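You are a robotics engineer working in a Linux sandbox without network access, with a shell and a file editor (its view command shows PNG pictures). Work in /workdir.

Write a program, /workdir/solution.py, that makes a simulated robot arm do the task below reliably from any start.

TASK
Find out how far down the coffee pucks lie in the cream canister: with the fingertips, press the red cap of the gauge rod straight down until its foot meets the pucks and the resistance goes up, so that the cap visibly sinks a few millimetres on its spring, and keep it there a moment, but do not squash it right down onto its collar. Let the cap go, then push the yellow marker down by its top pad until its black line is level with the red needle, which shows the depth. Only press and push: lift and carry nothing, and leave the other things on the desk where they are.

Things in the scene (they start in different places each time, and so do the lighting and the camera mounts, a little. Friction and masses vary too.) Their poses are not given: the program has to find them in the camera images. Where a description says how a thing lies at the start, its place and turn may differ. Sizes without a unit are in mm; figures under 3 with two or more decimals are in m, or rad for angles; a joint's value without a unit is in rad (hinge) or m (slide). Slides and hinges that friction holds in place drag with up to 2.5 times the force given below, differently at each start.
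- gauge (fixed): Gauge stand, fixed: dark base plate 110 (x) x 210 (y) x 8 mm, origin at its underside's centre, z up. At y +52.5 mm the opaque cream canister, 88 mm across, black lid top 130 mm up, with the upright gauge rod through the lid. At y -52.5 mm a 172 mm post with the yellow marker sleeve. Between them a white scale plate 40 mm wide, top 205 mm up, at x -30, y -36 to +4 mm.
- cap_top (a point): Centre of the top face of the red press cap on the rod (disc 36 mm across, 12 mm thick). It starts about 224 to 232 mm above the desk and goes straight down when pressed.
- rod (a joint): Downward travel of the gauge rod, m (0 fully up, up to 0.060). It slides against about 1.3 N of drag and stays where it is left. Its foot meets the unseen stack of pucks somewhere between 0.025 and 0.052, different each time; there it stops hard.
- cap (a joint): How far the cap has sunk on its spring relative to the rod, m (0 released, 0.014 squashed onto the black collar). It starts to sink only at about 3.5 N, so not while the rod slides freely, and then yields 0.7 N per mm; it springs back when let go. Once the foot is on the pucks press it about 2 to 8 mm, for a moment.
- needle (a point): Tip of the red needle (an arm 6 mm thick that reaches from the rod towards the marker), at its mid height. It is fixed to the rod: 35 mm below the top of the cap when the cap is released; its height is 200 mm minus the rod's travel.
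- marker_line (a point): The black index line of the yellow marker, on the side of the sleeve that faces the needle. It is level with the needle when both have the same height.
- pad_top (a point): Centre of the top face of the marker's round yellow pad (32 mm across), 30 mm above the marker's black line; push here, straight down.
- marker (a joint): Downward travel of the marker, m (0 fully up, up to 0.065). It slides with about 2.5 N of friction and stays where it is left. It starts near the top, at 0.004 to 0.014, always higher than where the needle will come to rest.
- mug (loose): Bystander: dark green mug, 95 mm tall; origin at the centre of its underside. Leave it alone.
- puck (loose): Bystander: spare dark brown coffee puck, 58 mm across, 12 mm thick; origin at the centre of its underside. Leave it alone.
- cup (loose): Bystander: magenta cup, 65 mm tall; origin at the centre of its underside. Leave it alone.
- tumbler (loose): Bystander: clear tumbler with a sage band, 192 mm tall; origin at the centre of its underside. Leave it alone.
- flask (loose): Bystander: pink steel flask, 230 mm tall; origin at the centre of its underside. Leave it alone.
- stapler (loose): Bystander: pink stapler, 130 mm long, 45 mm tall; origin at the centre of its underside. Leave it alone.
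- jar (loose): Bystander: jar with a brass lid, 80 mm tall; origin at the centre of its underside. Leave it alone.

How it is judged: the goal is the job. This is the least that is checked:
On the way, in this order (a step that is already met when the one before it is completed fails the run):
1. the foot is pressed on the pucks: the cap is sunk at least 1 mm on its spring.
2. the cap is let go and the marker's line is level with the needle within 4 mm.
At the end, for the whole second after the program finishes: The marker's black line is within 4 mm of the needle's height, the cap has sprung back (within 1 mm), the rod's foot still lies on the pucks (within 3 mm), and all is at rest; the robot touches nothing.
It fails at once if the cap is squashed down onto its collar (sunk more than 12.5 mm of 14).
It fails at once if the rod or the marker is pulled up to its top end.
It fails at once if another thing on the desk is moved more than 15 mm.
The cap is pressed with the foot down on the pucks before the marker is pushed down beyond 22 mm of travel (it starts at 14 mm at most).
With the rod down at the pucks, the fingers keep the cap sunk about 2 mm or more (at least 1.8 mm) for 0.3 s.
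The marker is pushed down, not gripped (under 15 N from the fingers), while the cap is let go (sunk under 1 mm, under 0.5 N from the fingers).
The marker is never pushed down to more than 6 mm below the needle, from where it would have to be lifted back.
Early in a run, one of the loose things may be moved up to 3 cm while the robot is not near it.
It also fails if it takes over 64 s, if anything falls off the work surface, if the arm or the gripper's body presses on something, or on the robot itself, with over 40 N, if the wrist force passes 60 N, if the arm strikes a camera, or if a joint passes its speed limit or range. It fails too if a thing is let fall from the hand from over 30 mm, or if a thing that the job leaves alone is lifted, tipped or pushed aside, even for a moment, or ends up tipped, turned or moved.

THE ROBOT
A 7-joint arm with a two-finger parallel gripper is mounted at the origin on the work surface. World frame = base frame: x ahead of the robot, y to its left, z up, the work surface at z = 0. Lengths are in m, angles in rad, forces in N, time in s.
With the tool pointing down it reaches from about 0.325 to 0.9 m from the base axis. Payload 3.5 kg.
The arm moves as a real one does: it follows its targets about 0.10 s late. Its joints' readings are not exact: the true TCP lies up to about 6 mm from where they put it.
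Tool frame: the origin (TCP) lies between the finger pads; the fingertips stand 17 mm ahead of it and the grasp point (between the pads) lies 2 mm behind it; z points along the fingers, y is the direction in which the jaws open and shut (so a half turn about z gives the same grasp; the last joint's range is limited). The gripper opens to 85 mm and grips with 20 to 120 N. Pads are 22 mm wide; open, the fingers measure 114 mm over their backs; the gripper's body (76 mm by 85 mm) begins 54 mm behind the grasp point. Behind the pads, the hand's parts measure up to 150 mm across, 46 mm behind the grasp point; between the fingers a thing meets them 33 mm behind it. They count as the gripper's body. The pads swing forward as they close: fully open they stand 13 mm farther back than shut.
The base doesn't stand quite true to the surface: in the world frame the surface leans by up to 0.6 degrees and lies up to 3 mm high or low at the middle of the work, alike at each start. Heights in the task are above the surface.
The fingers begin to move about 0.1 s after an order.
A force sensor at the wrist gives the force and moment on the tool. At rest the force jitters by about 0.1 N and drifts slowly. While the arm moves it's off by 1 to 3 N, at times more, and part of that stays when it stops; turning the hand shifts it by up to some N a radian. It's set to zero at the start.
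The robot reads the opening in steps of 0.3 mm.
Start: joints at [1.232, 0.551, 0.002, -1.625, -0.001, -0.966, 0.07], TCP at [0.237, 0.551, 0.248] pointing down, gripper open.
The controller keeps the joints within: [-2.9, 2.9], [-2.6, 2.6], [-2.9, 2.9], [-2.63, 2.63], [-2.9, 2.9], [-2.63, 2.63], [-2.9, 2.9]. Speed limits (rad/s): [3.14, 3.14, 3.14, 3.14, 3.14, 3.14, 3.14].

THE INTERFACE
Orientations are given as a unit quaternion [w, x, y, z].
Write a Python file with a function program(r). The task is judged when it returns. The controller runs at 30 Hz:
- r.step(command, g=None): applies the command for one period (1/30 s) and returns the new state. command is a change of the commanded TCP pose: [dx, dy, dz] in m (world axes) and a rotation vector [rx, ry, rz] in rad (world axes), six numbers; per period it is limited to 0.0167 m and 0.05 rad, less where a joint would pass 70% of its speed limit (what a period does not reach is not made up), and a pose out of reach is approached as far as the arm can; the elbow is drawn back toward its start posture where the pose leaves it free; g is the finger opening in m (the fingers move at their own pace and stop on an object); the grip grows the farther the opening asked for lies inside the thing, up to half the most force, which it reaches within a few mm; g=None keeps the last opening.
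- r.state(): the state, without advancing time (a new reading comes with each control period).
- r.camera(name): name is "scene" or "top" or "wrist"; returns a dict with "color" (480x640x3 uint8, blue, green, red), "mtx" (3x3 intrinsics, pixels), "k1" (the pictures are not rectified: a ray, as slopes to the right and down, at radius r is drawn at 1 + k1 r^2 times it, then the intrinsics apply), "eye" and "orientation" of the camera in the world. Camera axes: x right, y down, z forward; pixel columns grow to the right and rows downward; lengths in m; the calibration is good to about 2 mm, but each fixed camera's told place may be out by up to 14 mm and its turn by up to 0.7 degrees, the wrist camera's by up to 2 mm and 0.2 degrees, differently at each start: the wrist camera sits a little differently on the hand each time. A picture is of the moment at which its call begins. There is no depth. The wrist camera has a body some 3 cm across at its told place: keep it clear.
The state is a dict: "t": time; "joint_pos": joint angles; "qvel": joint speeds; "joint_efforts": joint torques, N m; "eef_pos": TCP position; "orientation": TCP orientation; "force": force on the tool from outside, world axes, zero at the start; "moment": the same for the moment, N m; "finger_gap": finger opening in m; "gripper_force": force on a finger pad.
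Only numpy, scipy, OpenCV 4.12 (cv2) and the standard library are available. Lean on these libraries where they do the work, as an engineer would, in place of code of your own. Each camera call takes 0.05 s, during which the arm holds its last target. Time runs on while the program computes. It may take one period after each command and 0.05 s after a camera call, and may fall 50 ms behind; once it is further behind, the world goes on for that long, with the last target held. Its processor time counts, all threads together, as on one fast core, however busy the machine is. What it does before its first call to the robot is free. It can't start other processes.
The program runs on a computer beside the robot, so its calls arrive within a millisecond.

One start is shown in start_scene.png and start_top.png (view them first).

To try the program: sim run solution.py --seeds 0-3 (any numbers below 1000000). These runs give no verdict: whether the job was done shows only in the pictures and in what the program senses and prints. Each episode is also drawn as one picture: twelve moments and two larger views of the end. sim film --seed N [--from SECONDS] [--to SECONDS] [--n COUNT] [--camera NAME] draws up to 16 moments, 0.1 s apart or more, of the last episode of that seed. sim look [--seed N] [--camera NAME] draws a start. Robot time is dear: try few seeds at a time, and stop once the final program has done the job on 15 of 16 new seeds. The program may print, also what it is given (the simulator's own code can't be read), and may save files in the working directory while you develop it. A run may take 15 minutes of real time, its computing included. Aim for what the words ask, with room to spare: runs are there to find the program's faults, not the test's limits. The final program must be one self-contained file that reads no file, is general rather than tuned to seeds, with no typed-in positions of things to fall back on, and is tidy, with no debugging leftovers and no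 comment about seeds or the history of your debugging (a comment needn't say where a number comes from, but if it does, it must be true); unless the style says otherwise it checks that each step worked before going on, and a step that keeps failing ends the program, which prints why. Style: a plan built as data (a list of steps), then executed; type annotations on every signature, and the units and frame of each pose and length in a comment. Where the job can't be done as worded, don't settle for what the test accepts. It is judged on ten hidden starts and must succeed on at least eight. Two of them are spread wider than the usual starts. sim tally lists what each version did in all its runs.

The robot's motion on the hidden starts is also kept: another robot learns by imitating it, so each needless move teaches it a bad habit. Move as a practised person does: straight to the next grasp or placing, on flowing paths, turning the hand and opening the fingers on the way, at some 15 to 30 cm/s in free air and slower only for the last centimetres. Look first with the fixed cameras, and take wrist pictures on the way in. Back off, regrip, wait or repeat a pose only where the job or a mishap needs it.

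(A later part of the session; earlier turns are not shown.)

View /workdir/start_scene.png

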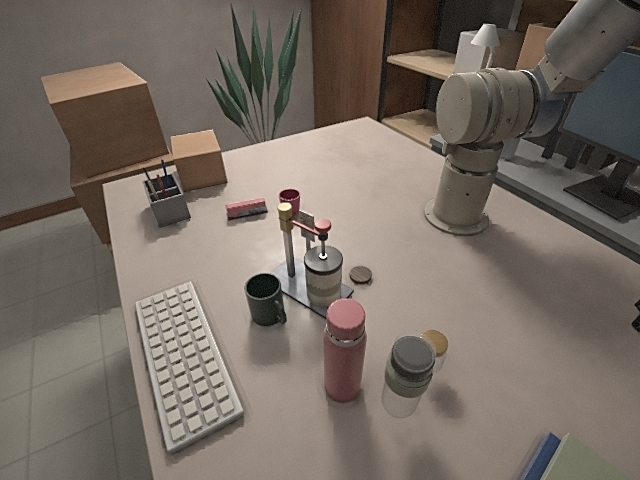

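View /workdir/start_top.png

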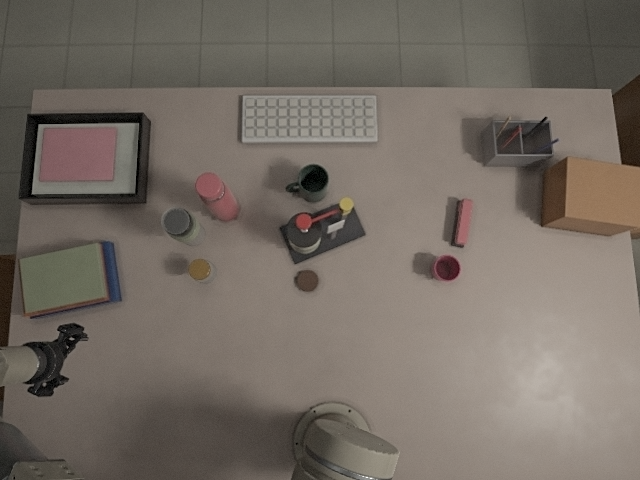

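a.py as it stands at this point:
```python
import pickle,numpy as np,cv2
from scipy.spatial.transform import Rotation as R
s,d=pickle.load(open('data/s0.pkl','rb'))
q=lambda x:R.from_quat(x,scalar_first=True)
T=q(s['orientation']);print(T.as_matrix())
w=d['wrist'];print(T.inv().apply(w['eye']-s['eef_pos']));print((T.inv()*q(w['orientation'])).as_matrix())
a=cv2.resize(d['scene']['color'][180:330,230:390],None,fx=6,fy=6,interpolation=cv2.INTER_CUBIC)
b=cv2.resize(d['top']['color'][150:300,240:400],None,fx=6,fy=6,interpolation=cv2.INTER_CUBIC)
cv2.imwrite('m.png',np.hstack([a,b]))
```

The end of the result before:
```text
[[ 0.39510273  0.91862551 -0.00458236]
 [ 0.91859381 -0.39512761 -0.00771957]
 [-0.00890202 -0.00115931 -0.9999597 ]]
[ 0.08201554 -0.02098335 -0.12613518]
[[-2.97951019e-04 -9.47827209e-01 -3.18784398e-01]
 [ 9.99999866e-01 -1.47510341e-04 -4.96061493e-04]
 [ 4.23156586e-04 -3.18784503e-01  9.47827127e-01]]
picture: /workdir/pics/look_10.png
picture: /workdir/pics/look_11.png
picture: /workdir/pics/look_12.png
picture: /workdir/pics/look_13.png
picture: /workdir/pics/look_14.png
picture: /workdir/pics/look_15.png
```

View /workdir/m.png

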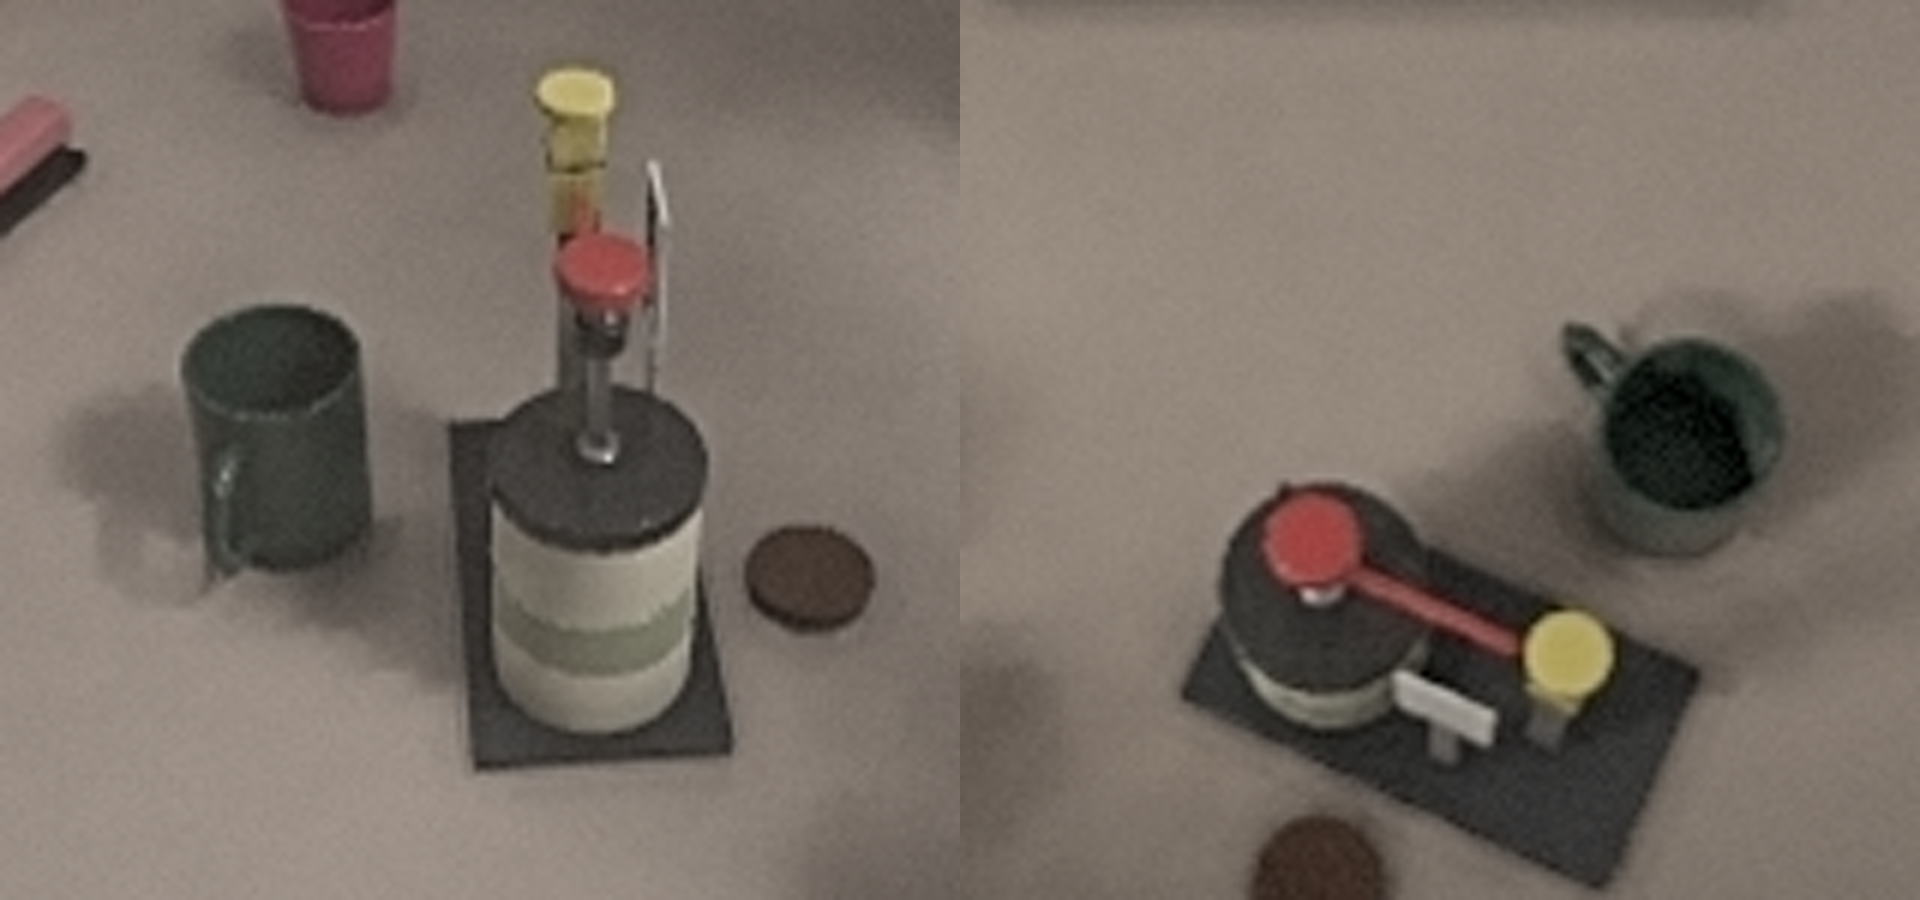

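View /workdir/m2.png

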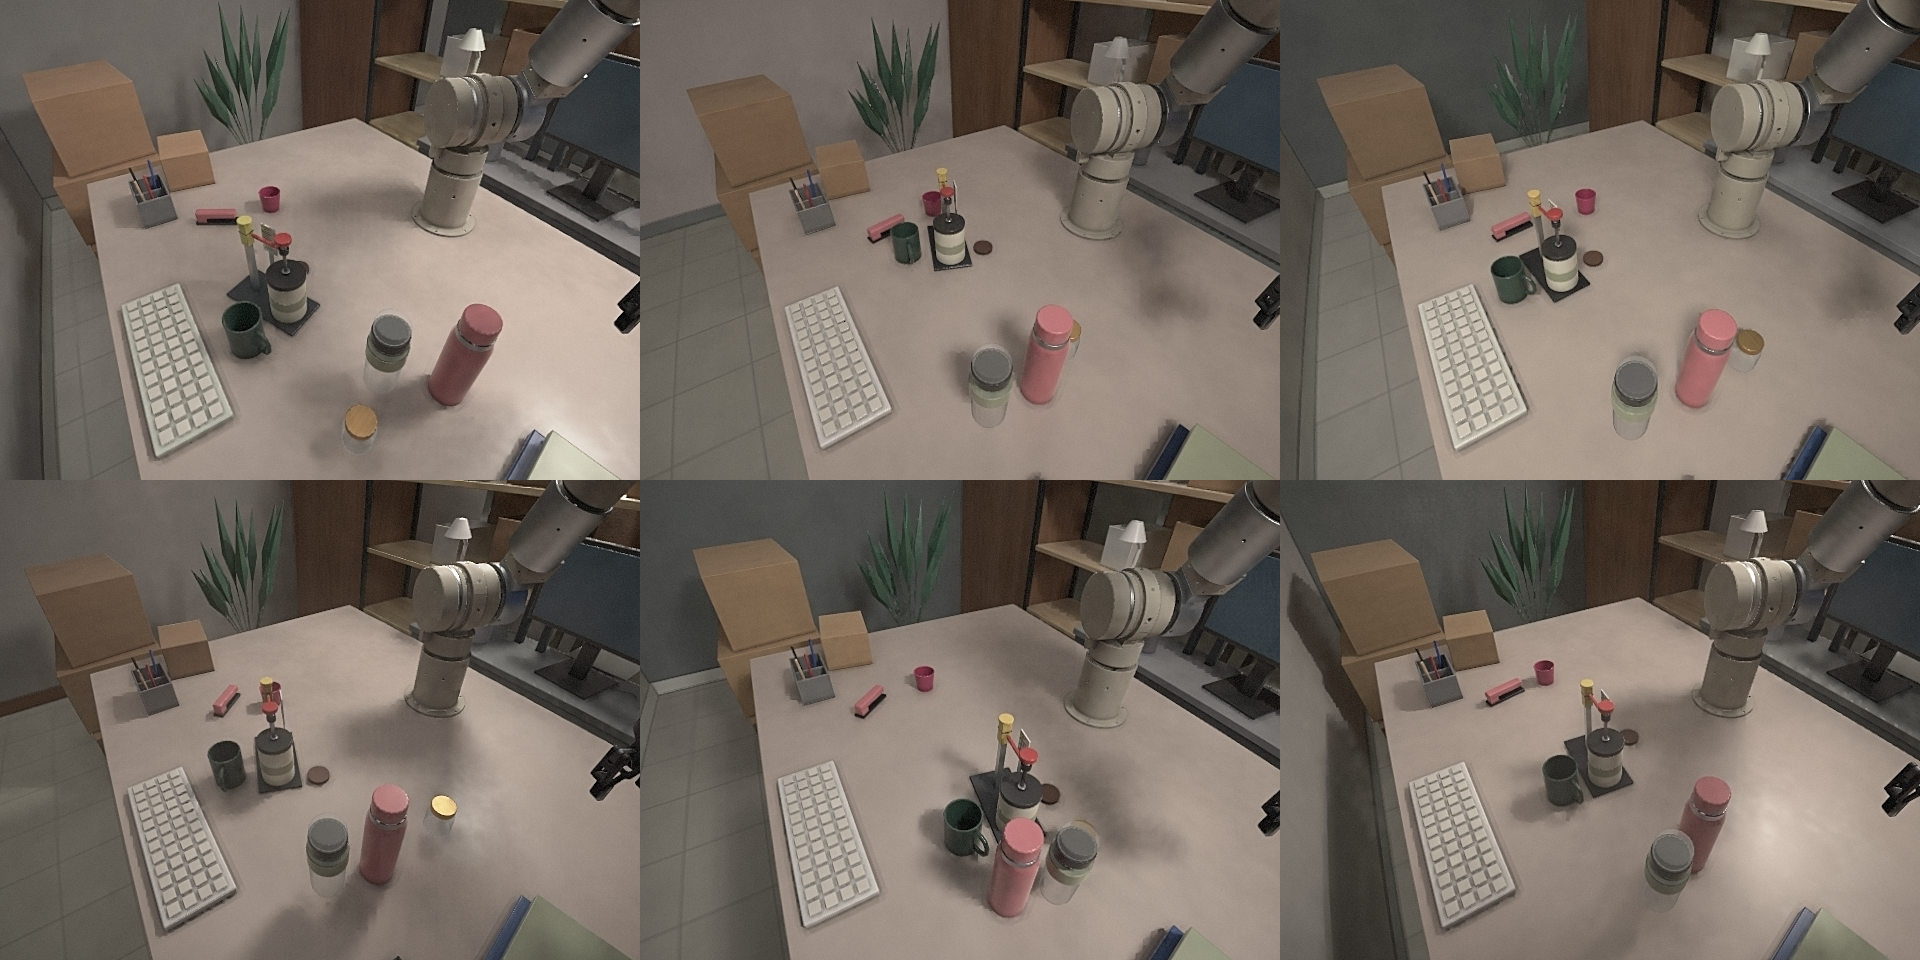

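```bash
cd /workdir; cat > a.py <<'E'
import cv2,numpy as np
for f in [f'pics/look_{i}.png' for i in range(1,9)]+['start_top.png']:
    im=cv2.imread(f); h=cv2.cvtColor(cv2.GaussianBlur(im,(3,3),0),cv2.COLOR_BGR2HSV)
    print(f)
    for nm,m in (('red',((h[...,0]<8)|(h[...,0]>174))&(h[...,1]>125)&(h[...,2]>80)),('yel',(h[...,0]>18)&(h[...,0]<36)&(h[...,1]>90)&(h[...,2]>90))):
        m=cv2.morphologyEx(m.astype('u1'),cv2.MORPH_OPEN,cv2.getStructuringElement(cv2.MORPH_ELLIPSE,(7,7)))
        n,l,st,c=cv2.connectedComponentsWithStats(m)
        for i in range(1,n): print('  ',nm,c[i].round(),st[i,4],np.median(h[l==i],0),np.median(im[l==i],0))
E
python3 a.py
cat > explore.py <<'E'
import numpy as np, cv2, pickle, os
from scipy.spatial.transform import Rotation as R
Q=lambda x:R.from_quat(x,scalar_first=True)
def hit(c,px,z):
    u=cv2.undistortPoints(np.array([[px]],float),c['mtx'],np.array([c['k1'],0,0,0]))[0,0]
    d=Q(c['orientation']).apply([*u,1]); return c['eye']+d*(z-c['eye'][2])/d[2]
def program(r):
    log=[];pics=[]
    def cam(n,tag):
        s=r.state();c=r.camera(n);pics.append((tag,n,s,c));return c
    c=cam('top','start');cam('scene','start')
    h=cv2.cvtColor(cv2.GaussianBlur(c['color'],(3,3),0),cv2.COLOR_BGR2HSV)
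    P=[]
    for m,z in ((((h[...,0]<8)|(h[...,0]>174))&(h[...,1]>125)&(h[...,2]>80),.225),((h[...,0]>21)&(h[...,0]<36)&(h[...,1]>90)&(h[...,2]>90),.22)):
        m=cv2.morphologyEx(m.astype('u1'),cv2.MORPH_OPEN,cv2.getStructuringElement(cv2.MORPH_ELLIPSE,(9,9)))
        n,l,st,ce=cv2.connectedComponentsWithStats(m);P.append([hit(c,p,z) for p in ce[1:]])
    cap,pad=min(((a,b) for a in P[0] for b in P[1]),key=lambda ab:abs(np.linalg.norm(ab[0]-ab[1])-.105))
    print(cap,pad,np.linalg.norm(cap-pad))
    d=cap-pad;yaw=np.arctan2(d[1],d[0])-np.pi/2
    goalR=R.from_euler('z',yaw)*R.from_euler('x',np.pi)
    s=r.state();S=dict(p=s['eef_pos'].copy(),R=Q(s['orientation']),s=s)
    def step(p,Rr,tag):
        s=r.step(np.r_[p-S['p'],(Rr*S['R'].inv()).as_rotvec()],0.0);S.update(p=p.copy(),R=Rr,s=s);log.append((tag,p.copy(),s));return s
    def move(p,T,tag,lift=0):
        p0=S['p'].copy();R0=S['R'];w=(goalR*R0.inv()).as_rotvec();n=int(T*30)
        for i in range(1,n+1):
            u=i/n;u=u*u*(3-2*u)
            step(p0+(p-p0)*u+[0,0,lift*np.sin(np.pi*u**.6)],R.from_rotvec(w*u)*R0,tag)
    def wait(n,tag):
        for i in range(n):step(S['p'],S['R'],tag)
    up=np.array([0,0,1.])
    move(cap+[0,.06,.11],3,'go',.04);cam('wrist','a')
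    move(cap+up*.08,.6,'go');cam('wrist','b');wait(10,'w');cam('wrist','c')
    print('err',S['s']['eef_pos']-S['p'],(Q(S['s']['orientation'])*goalR.inv()).as_rotvec())
    move(cap+up*.04,.6,'go');cam('wrist','d')
    F=[]
    for i in range(140):
        s=step(S['p']-up*.025/30,goalR,'press');F.append(s['force'][2])
        if i>12 and F[-1]-np.median(F[4:10])>5.5:break
    wait(20,'hold');cam('wrist','hold');cam('scene','hold');zl=S['p'][2]
    for i in range(22):step(S['p']+up*.025/30,goalR,'rel')
    cam('wrist','rel')
    move(cap+up*.06,.7,'go');cam('wrist','e');move((pad+cap)/2+up*.06,.5,'go');cam('wrist','f');move(pad+up*.06,.5,'go');cam('wrist','g')
    move(pad+up*.035,.5,'go')
    while S['p'][2]>zl+.001:step(S['p']-up*.025/30,goalR,'push')
    wait(10,'w2');cam('wrist','pushed');move(S['p']+up*.04,.6,'go');wait(5,'w3');cam('wrist','end');cam('scene','end')
    pickle.dump((log,pics),open(f'data/e{len(os.listdir("data"))}.pkl','wb'))
E
sim run explore.py --seeds 1-2; ls data pics
```

```text
pics/look_1.png
   red [302. 199.] 135 [  1. 145. 135.] [ 58.  61. 136.]
   yel [341. 183.] 143 [ 26. 109. 159.] [ 89. 151. 160.]
pics/look_2.png
   red [374. 246.] 137 [  1. 143. 124.] [ 54.  56. 124.]
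   yel [415. 264.] 175 [ 22. 114. 150.] [ 80. 132. 151.]
pics/look_3.png
   red [361. 193.] 118 [  1. 142. 134.] [ 59.  61. 134.]
   yel [403. 192.] 164 [ 21. 116. 155.] [ 82.5 135.  156. ]
pics/look_4.png
   red [336. 202.] 107 [  1. 142. 151.] [ 65.  69. 151.]
   yel [375. 224.] 151 [ 22. 109. 176.] [ 97. 155. 176.]
pics/look_5.png
   red [233. 243.] 115 [  1. 139. 150.] [ 68.  70. 150.]
   yel [278. 252.] 142 [ 23.  106.5 170. ] [ 95. 152. 171.]
   yel [196. 283.] 289 [ 19. 115. 186.] [103. 157. 187.]
pics/look_6.png
   red [295. 240.] 111 [  1. 142. 157.] [ 69.  74. 157.]
   yel [340. 246.] 128 [ 23. 105. 177.] [101. 159. 177.]
pics/look_7.png
   red [283. 194.] 78 [  1. 132. 158.] [ 76.   78.5 157.5]
   yel [221. 188.] 217 [ 19. 113. 188.] [107. 159. 190.]
   yel [325. 210.] 117 [ 23. 107. 168.] [ 95. 153. 168.]
pics/look_8.png
   red [281. 232.] 129 [  1. 143. 145.] [ 63.  66. 146.]
   yel [201. 209.] 219 [ 19. 129. 115.] [ 58.  95. 115.]
   yel [325. 223.] 115 [ 25. 107. 167.] [ 94. 156. 168.]
start_top.png
   red [303. 221.] 110 [  1. 139. 146.] [ 66.   68.  145.5]
   yel [346. 205.] 113 [ 23. 108. 166.] [ 94. 151. 167.]
seed 1: ran (15.38 s)
  peaks (forces smoothed over 0.04 s; joint_speed as a share of its limit): {'wrist_N': 7.78, 'joint_speed': 0.14}
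  printed:
    [0.58584014 0.08728394 0.225     ] [ 0.62302244 -0.00673673  0.22      ] 0.10122948902865839
    err [0.00157936 0.00092045 0.00536818] [ 0.00222117 -0.00874419  0.00049828]
seed 2: ran (16.65 s)
  peaks (forces smoothed over 0.04 s; joint_speed as a share of its limit): {'wrist_N': 7.63, 'joint_speed': 0.19}
  printed:
    [ 0.49403957 -0.0950863   0.225     ] [ 0.45465944 -0.19284821  0.22      ] 0.10551391302770965
    err [0.00165244 0.00083872 0.00567901] [-0.00445999 -0.00812395  0.000498  ]
seed 1 drawn, picture: /workdir/pics/film_3_1.png
seed 2 drawn, picture: /workdir/pics/film_3_2.png
2 run
data:
e1.pkl
e2.pkl
s0.pkl

pics:
film_3_1.png
film_3_2.png
look_1.png
look_10.png
look_11.png
look_12.png
look_13.png
look_14.png
look_15.png
look_2.png
look_3.png
look_4.png
look_5.png
look_6.png
look_7.png
look_8.png
look_9.png
```

```bash
cd /workdir; cat > v.py <<'E'
import pickle,sys,numpy as np,cv2
log,pics=pickle.load(open(sys.argv[1],'rb'))
ims=[]
for tag,n,s,c in pics:
    if n=='wrist':
        im=c['color'].copy();cv2.putText(im,tag,(10,30),0,1,(255,255,255),2);ims.append(im)
while len(ims)%3:ims.append(0*ims[0])
cv2.imwrite('m.png',np.vstack([np.hstack(ims[i:i+3]) for i in range(0,len(ims),3)]))
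E
python3 v.py data/e1.pkl; python3 -c "import matplotlib; print('mpl')"
python3 - <<'E'
import pickle,numpy as np
np.set_printoptions(precision=2,suppress=True,linewidth=200)
log,pics=pickle.load(open('/workdir/data/e1.pkl','rb'))
for i,(tag,p,s) in enumerate(log):
    if tag!='go' and i%2==0 or i%6==0: print(tag,round(s['t'],2),p*1000,(s['eef_pos']-p)*1000,s['force'],s['finger_gap'])
E
```

View /workdir/m.png

View /workdir/pics/film_3_1.png

```text
go 0.13 [236.   550.65 243.91] [-0.09  0.14 -1.11] [-0.35  0.16 -0.18] 0.085316
go 0.33 [241.9  543.86 255.21] [-4.05  4.94 -4.36] [-0.86  0.07  0.19] 0.06869600000000001
go 0.53 [255.67 527.98 269.27] [-5.69  9.5  -0.97] [-1.38  1.53  0.51] 0.03878
go 0.73 [276.08 504.44 283.63] [-8.4  12.13 -0.66] [-0.83  0.69 -1.64] 0.007202
go 0.93 [301.88 474.69 296.76] [-10.7   14.64   0.06] [-1.44  0.24 -0.46] 0.0
go 1.13 [331.83 440.16 307.75] [-12.51  16.66   1.06] [-1.79  0.17 -0.46] 0.0
go 1.33 [364.69 402.28 316.25] [-13.79  17.99   2.24] [-0.2  -0.16  0.68] 0.0
go 1.53 [399.2  362.48 322.38] [-14.96  18.13   2.99] [-1.91  0.15  0.15] 0.0
go 1.73 [434.13 322.21 326.55] [-15.22  18.11   4.09] [-1.68  0.1  -0.69] 0.0
go 1.93 [468.22 282.9  329.3 ] [-14.79  17.48   5.04] [-0.49  0.06 -0.47] 0.0
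go 2.13 [500.25 245.97 331.15] [-13.78  16.14   5.23] [-3.18  0.91 -0.35] 0.0
go 2.33 [528.95 212.87 332.49] [-12.17  14.11   5.22] [-2.05 -0.74  0.32] 0.0
go 2.53 [553.1  185.04 333.53] [-9.75 10.24  5.31] [-2.68  0.17  0.21] 0.0
go 2.73 [571.43 163.89 334.33] [-6.89  7.38  5.19] [-2.79 -1.19  0.45] 0.0
go 2.93 [582.72 150.88 334.85] [-3.18  4.9   5.08] [-3.03 -0.77  0.56] 0.0
go 3.18 [585.84 146.75 334.73] [1.23 0.87 5.58] [-2.56 -0.51  0.02] 0.0
go 3.38 [585.84 127.12 324.92] [ 1.69 13.67 11.58] [-2.75 -0.48 -0.06] 0.0
go 3.58 [585.84  98.6  310.66] [ 1.23 12.36 12.08] [-3.25 -0.94 -1.42] 0.0
w 3.83 [585.84  87.28 305.  ] [ 1.21 -0.74  5.68] [-2.91 -1.23 -0.83] 0.0
w 3.9 [585.84  87.28 305.  ] [ 1.57 -0.16  5.57] [-3.26 -0.41  0.04] 0.0
w 3.97 [585.84  87.28 305.  ] [1.83 0.87 5.32] [-2.55 -0.25 -0.38] 0.0
w 4.03 [585.84  87.28 305.  ] [1.66 1.09 5.15] [-2.86 -0.61 -0.17] 0.0
w 4.1 [585.84  87.28 305.  ] [1.58 1.   5.31] [-3.05 -0.41 -0.36] 0.0
go 4.28 [585.84  87.28 302.04] [1.68 0.61 8.44] [-2.9  -0.34 -0.12] 0.0
go 4.48 [585.84  87.28 285.  ] [ 1.87  0.4  15.57] [-2.78 -0.33  0.63] 0.0
go 4.68 [585.84  87.28 267.96] [ 1.15  0.27 11.78] [-2.34 -0.85 -0.59] 0.0
press 4.87 [585.84  87.28 264.17] [1.   0.17 5.74] [-2.49 -0.63 -0.47] 0.0
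press 4.93 [585.84  87.28 262.5 ] [1.66 0.21 7.53] [-2.94 -0.61  0.35] 0.0
press 5.0 [585.84  87.28 260.83] [2.1  0.25 8.45] [-2.91 -1.    0.41] 0.0
press 5.07 [585.84  87.28 259.17] [1.83 0.28 8.5 ] [-3.06 -0.82  0.18] 0.0
press 5.13 [585.84  87.28 257.5 ] [1.65 0.32 8.33] [-2.32 -0.31  0.27] 0.0
press 5.2 [585.84  87.28 255.83] [1.6  0.31 8.13] [-2.84 -0.35  0.02] 0.0
press 5.27 [585.84  87.28 254.17] [1.58 0.26 8.  ] [-2.72 -0.22 -0.23] 0.0
press 5.33 [585.84  87.28 252.5 ] [1.58 0.24 7.95] [-3.1  -0.42 -0.15] 0.0
press 5.4 [585.84  87.28 250.83] [1.57 0.24 7.92] [-2.9  -0.9  -0.05] 0.0
press 5.47 [585.84  87.28 249.17] [1.56 0.25 7.9 ] [-2.98 -0.52  0.1 ] 0.0
press 5.53 [585.84  87.28 247.5 ] [1.57 0.27 7.89] [-2.46 -0.51  0.38] 0.0
press 5.6 [585.84  87.28 245.83] [1.56 0.25 7.88] [-3.02 -0.21 -0.2 ] 0.0
press 5.67 [585.84  87.28 244.17] [1.57 0.27 7.88] [-2.95 -0.77 -0.06] 0.0
press 5.73 [585.84  87.28 242.5 ] [1.56 0.26 7.87] [-2.93 -0.19  0.11] 0.0
press 5.8 [585.84  87.28 240.83] [1.54 0.26 7.86] [-2.65 -0.58 -0.02] 0.0
press 5.87 [585.84  87.28 239.17] [1.57 0.25 7.87] [-2.48 -0.51  0.05] 0.0
press 5.93 [585.84  87.28 237.5 ] [1.56 0.26 7.87] [-2.79 -0.48 -0.13] 0.0
press 6.0 [585.84  87.28 235.83] [1.56 0.26 7.87] [-3.54 -1.03  0.24] 0.0
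press 6.07 [585.84  87.28 234.17] [1.55 0.26 7.88] [-2.52 -0.73  0.25] 0.0
press 6.13 [585.84  87.28 232.5 ] [1.58 0.25 7.96] [-2.79 -0.12  1.  ] -0.0
press 6.2 [585.84  87.28 230.83] [1.56 0.25 8.03] [-3.44 -0.03  1.36] -0.0
press 6.27 [585.84  87.28 229.17] [1.55 0.24 7.98] [-3.37 -0.28  1.3 ] -0.0
press 6.33 [585.84  87.28 227.5 ] [1.54 0.25 7.95] [-3.48 -0.17  0.74] -0.0
press 6.4 [585.84  87.28 225.83] [1.53 0.27 7.91] [-3.24 -0.18  1.38] -0.0
press 6.47 [585.84  87.28 224.17] [1.53 0.24 7.88] [-3.07 -0.38  0.79] -0.0
press 6.53 [585.84  87.28 222.5 ] [1.51 0.24 7.87] [-3.09 -0.36  0.98] -0.0
press 6.6 [585.84  87.28 220.83] [1.5  0.24 7.86] [-3.03 -0.29  0.8 ] -0.0
press 6.67 [585.84  87.28 219.17] [1.5  0.24 7.85] [-3.43 -0.68  1.56] -0.0
press 6.73 [585.84  87.28 217.5 ] [1.49 0.24 7.87] [-3.54 -0.99  1.39] -0.0
press 6.8 [585.84  87.28 215.83] [1.49 0.25 7.85] [-3.49 -0.23  0.39] -0.0
press 6.87 [585.84  87.28 214.17] [1.48 0.24 7.84] [-3.02 -0.18  0.92] -0.0
press 6.93 [585.84  87.28 212.5 ] [1.46 0.24 7.84] [-3.81 -0.31  0.96] -0.0
press 7.0 [585.84  87.28 210.83] [1.5  0.25 8.05] [-4.22 -0.24  4.28] -0.0
press 7.07 [585.84  87.28 209.17] [1.51 0.25 8.33] [-4.48 -0.51  5.21] -0.0
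hold 7.13 [585.84  87.28 208.33] [1.5  0.23 7.52] [-5.24  0.19  6.74] -0.0
hold 7.2 [585.84  87.28 208.33] [1.46 0.23 6.17] [-5.01 -0.18  6.68] -0.0
hold 7.27 [585.84  87.28 208.33] [1.48 0.24 5.82] [-4.86 -0.21  7.05] -0.0
hold 7.33 [585.84  87.28 208.33] [1.5  0.24 5.86] [-5.3  -0.09  7.23] -0.0
hold 7.4 [585.84  87.28 208.33] [1.49 0.22 5.62] [-4.93 -0.22  7.26] -0.0
hold 7.47 [585.84  87.28 208.33] [1.5  0.23 5.57] [-5.09 -0.26  7.63] -0.0
hold 7.53 [585.84  87.28 208.33] [1.49 0.24 5.45] [-5.18 -0.14  7.12] -0.0
hold 7.6 [585.84  87.28 208.33] [1.5  0.23 5.38] [-5.01 -0.02  7.51] -0.0
hold 7.67 [585.84  87.28 208.33] [1.49 0.22 5.4 ] [-5.1  -0.18  7.53] -0.0
hold 7.73 [585.84  87.28 208.33] [1.5  0.22 5.4 ] [-5.1   0.05  7.54] -0.0
rel 7.9 [585.84  87.28 209.17] [1.49 0.22 4.57] [-5.1  -0.12  7.53] -0.0
rel 7.97 [585.84  87.28 210.83] [1.5  0.23 3.02] [-4.75 -0.19  7.21] -0.0
rel 8.03 [585.84  87.28 212.5 ] [1.44 0.21 2.31] [-4.18  0.13  6.23] -0.0
rel 8.1 [585.84  87.28 214.17] [1.44 0.22 2.27] [-4.13 -0.04  5.44] -0.0
rel 8.17 [585.84  87.28 215.83] [1.43 0.24 2.25] [-3.39 -0.18  3.89] -0.0
rel 8.23 [585.84  87.28 217.5 ] [1.43 0.23 2.25] [-3.21  0.17  2.23] -0.0
rel 8.3 [585.84  87.28 219.17] [1.24 0.19 2.05] [-3.1  -0.34  0.12] 0.0
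rel 8.37 [585.84  87.28 220.83] [1.19 0.17 2.21] [-3.23 -0.64  0.25] 0.0
rel 8.43 [585.84  87.28 222.5 ] [1.36 0.17 2.55] [-2.66 -0.22 -0.24] 0.0
rel 8.5 [585.84  87.28 224.17] [1.43 0.19 2.79] [-2.46 -0.49 -0.12] 0.0
rel 8.57 [585.84  87.28 225.83] [1.48 0.21 2.98] [-2.98 -0.49 -0.29] 0.0
go 8.68 [585.84  87.28 227.05] [1.62 0.26 4.72] [-2.8  -0.51 -0.2 ] 0.0
go 8.88 [585.84  87.28 241.79] [ 0.67  0.16 -4.38] [-3.06 -0.99 -1.  ] 0.0
go 9.08 [585.84  87.28 266.05] [ 1.7   0.21 -5.33] [-2.57 -1.01 -0.26] 0.0
go 9.28 [585.84  87.28 283.51] [1.97 0.28 0.18] [-2.43 -0.23  0.44] 0.0
go 9.53 [589.1   79.04 284.56] [-1.6  7.9  6. ] [-3.58  0.35 -0.55] 0.0
go 9.73 [599.61  52.46 283.15] [-3.53 12.76  6.23] [-2.35 -0.62  0.28] 0.0
go 9.98 [604.67  39.67 282.47] [ 1.16 -0.77  4.8 ] [-2.38 -1.24 -0.43] 0.0
go 10.18 [612.8   19.12 281.37] [-3.22 14.23  6.84] [-2.98  0.97  1.17] 0.0
go 10.38 [622.12  -4.45 280.12] [-2.07  8.73  5.72] [-2.15 -1.17 -0.04] 0.0
go 10.63 [623.02  -6.74 275.61] [1.65 0.17 9.28] [-2.77 -0.14 -0.06] 0.0
go 10.83 [623.02  -6.74 261.48] [ 1.62  0.38 12.88] [-3.44  0.34  0.17] 0.0
push 11.03 [623.02  -6.74 254.17] [0.92 0.44 6.68] [-2.97 -0.57 -0.18] 0.0
push 11.1 [623.02  -6.74 252.5 ] [1.22 0.56 7.07] [-2.89 -0.54  0.03] 0.0
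push 11.17 [623.02  -6.74 250.83] [1.75 0.71 8.03] [-2.47 -0.8   0.15] 0.0
push 11.23 [623.02  -6.74 249.17] [1.8  0.8  8.32] [-2.89 -0.62  0.29] 0.0
push 11.3 [623.02  -6.74 247.5 ] [1.67 0.96 8.25] [-3.02 -0.29 -0.07] 0.0
push 11.37 [623.02  -6.74 245.83] [1.61 0.92 8.1 ] [-2.4  -0.31  0.24] 0.0
push 11.43 [623.02  -6.74 244.17] [1.58 0.72 7.99] [-3.15 -0.76 -0.27] 0.0
push 11.5 [623.02  -6.74 242.5 ] [1.56 0.57 7.93] [-2.75 -0.67 -0.11] 0.0
push 11.57 [623.02  -6.74 240.83] [1.56 0.45 7.9 ] [-2.84 -0.67 -0.34] 0.0
push 11.63 [623.02  -6.74 239.17] [1.57 0.39 7.89] [-3.09 -0.62  0.04] 0.0
push 11.7 [623.02  -6.74 237.5 ] [1.56 0.32 7.88] [-3.05 -0.75 -0.34] 0.0
push 11.77 [623.02  -6.74 235.83] [1.55 0.29 7.88] [-2.62 -0.51  0.11] 0.0
push 11.83 [623.02  -6.74 234.17] [1.57 0.27 7.88] [-2.84 -0.7   0.41] 0.0
push 11.9 [623.02  -6.74 232.5 ] [1.56 0.25 7.87] [-2.84 -0.29  0.43] 0.0
push 11.97 [623.02  -6.74 230.83] [1.55 0.26 7.87] [-2.35 -1.05  0.09] 0.0
push 12.03 [623.02  -6.74 229.17] [1.55 0.26 7.86] [-2.27 -0.8   0.16] 0.0
push 12.1 [623.02  -6.74 227.5 ] [1.56 0.26 7.87] [-2.34 -0.24 -0.5 ] 0.0
push 12.17 [623.02  -6.74 225.83] [1.55 0.25 7.87] [-2.78 -0.37 -0.31] 0.0
push 12.23 [623.02  -6.74 224.17] [1.61 0.25 8.39] [-4.57  0.62  6.16] -0.0
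push 12.3 [623.02  -6.74 222.5 ] [1.61 0.24 8.81] [-4.53  0.37  6.56] -0.0
push 12.37 [623.02  -6.74 220.83] [1.57 0.24 8.66] [-4.64  0.07  5.71] -0.0
push 12.43 [623.02  -6.74 219.17] [1.58 0.25 8.68] [-4.63 -0.28  6.27] -0.0
push 12.5 [623.02  -6.74 217.5 ] [1.57 0.24 8.65] [-4.78  0.42  6.4 ] -0.0
push 12.57 [623.02  -6.74 215.83] [1.55 0.23 8.63] [-4.46  0.25  6.34] -0.0
push 12.63 [623.02  -6.74 214.17] [1.55 0.26 8.62] [-4.76  0.31  6.58] -0.0
push 12.7 [623.02  -6.74 212.5 ] [1.53 0.24 8.61] [-4.87  0.22  6.75] -0.0
push 12.77 [623.02  -6.74 210.83] [1.53 0.24 8.61] [-5.18 -0.17  6.42] -0.0
push 12.83 [623.02  -6.74 209.17] [1.53 0.23 8.6 ] [-4.58  0.12  5.96] -0.0
w2 12.9 [623.02  -6.74 209.17] [1.49 0.25 6.94] [-3.76  0.42  5.9 ] -0.0
w2 12.97 [623.02  -6.74 209.17] [1.47 0.25 5.93] [-4.06  0.25  5.66] -0.0
w2 13.03 [623.02  -6.74 209.17] [1.48 0.24 5.89] [-4.12  0.04  4.67] -0.0
w2 13.1 [623.02  -6.74 209.17] [1.5  0.24 5.84] [-4.43 -0.01  5.83] -0.0
w2 13.17 [623.02  -6.74 209.17] [1.49 0.25 5.84] [-4.57  0.38  5.82] -0.0
go 13.28 [623.02  -6.74 210.54] [1.5  0.25 4.42] [-4.46  0.23  5.91] -0.0
go 13.48 [623.02  -6.74 225.85] [ 0.27  0.32 -5.3 ] [-3.46 -1.1  -0.72] 0.0
go 13.68 [623.02  -6.74 244.12] [ 1.87  0.18 -1.75] [-2.22 -1.   -0.2 ] 0.0
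w3 13.88 [623.02  -6.74 249.17] [2.11 0.23 6.03] [-2.56 -0.77  0.47] 0.0
w3 13.95 [623.02  -6.74 249.17] [1.78 0.26 6.06] [-3.   -0.42 -0.02] 0.0
Traceback (most recent call last):
  File "<string>", line 1, in <module>
    import matplotlib; print('mpl')
    ^^^^^^^^^^^^^^^^^
ModuleNotFoundError: No module named 'matplotlib'
```

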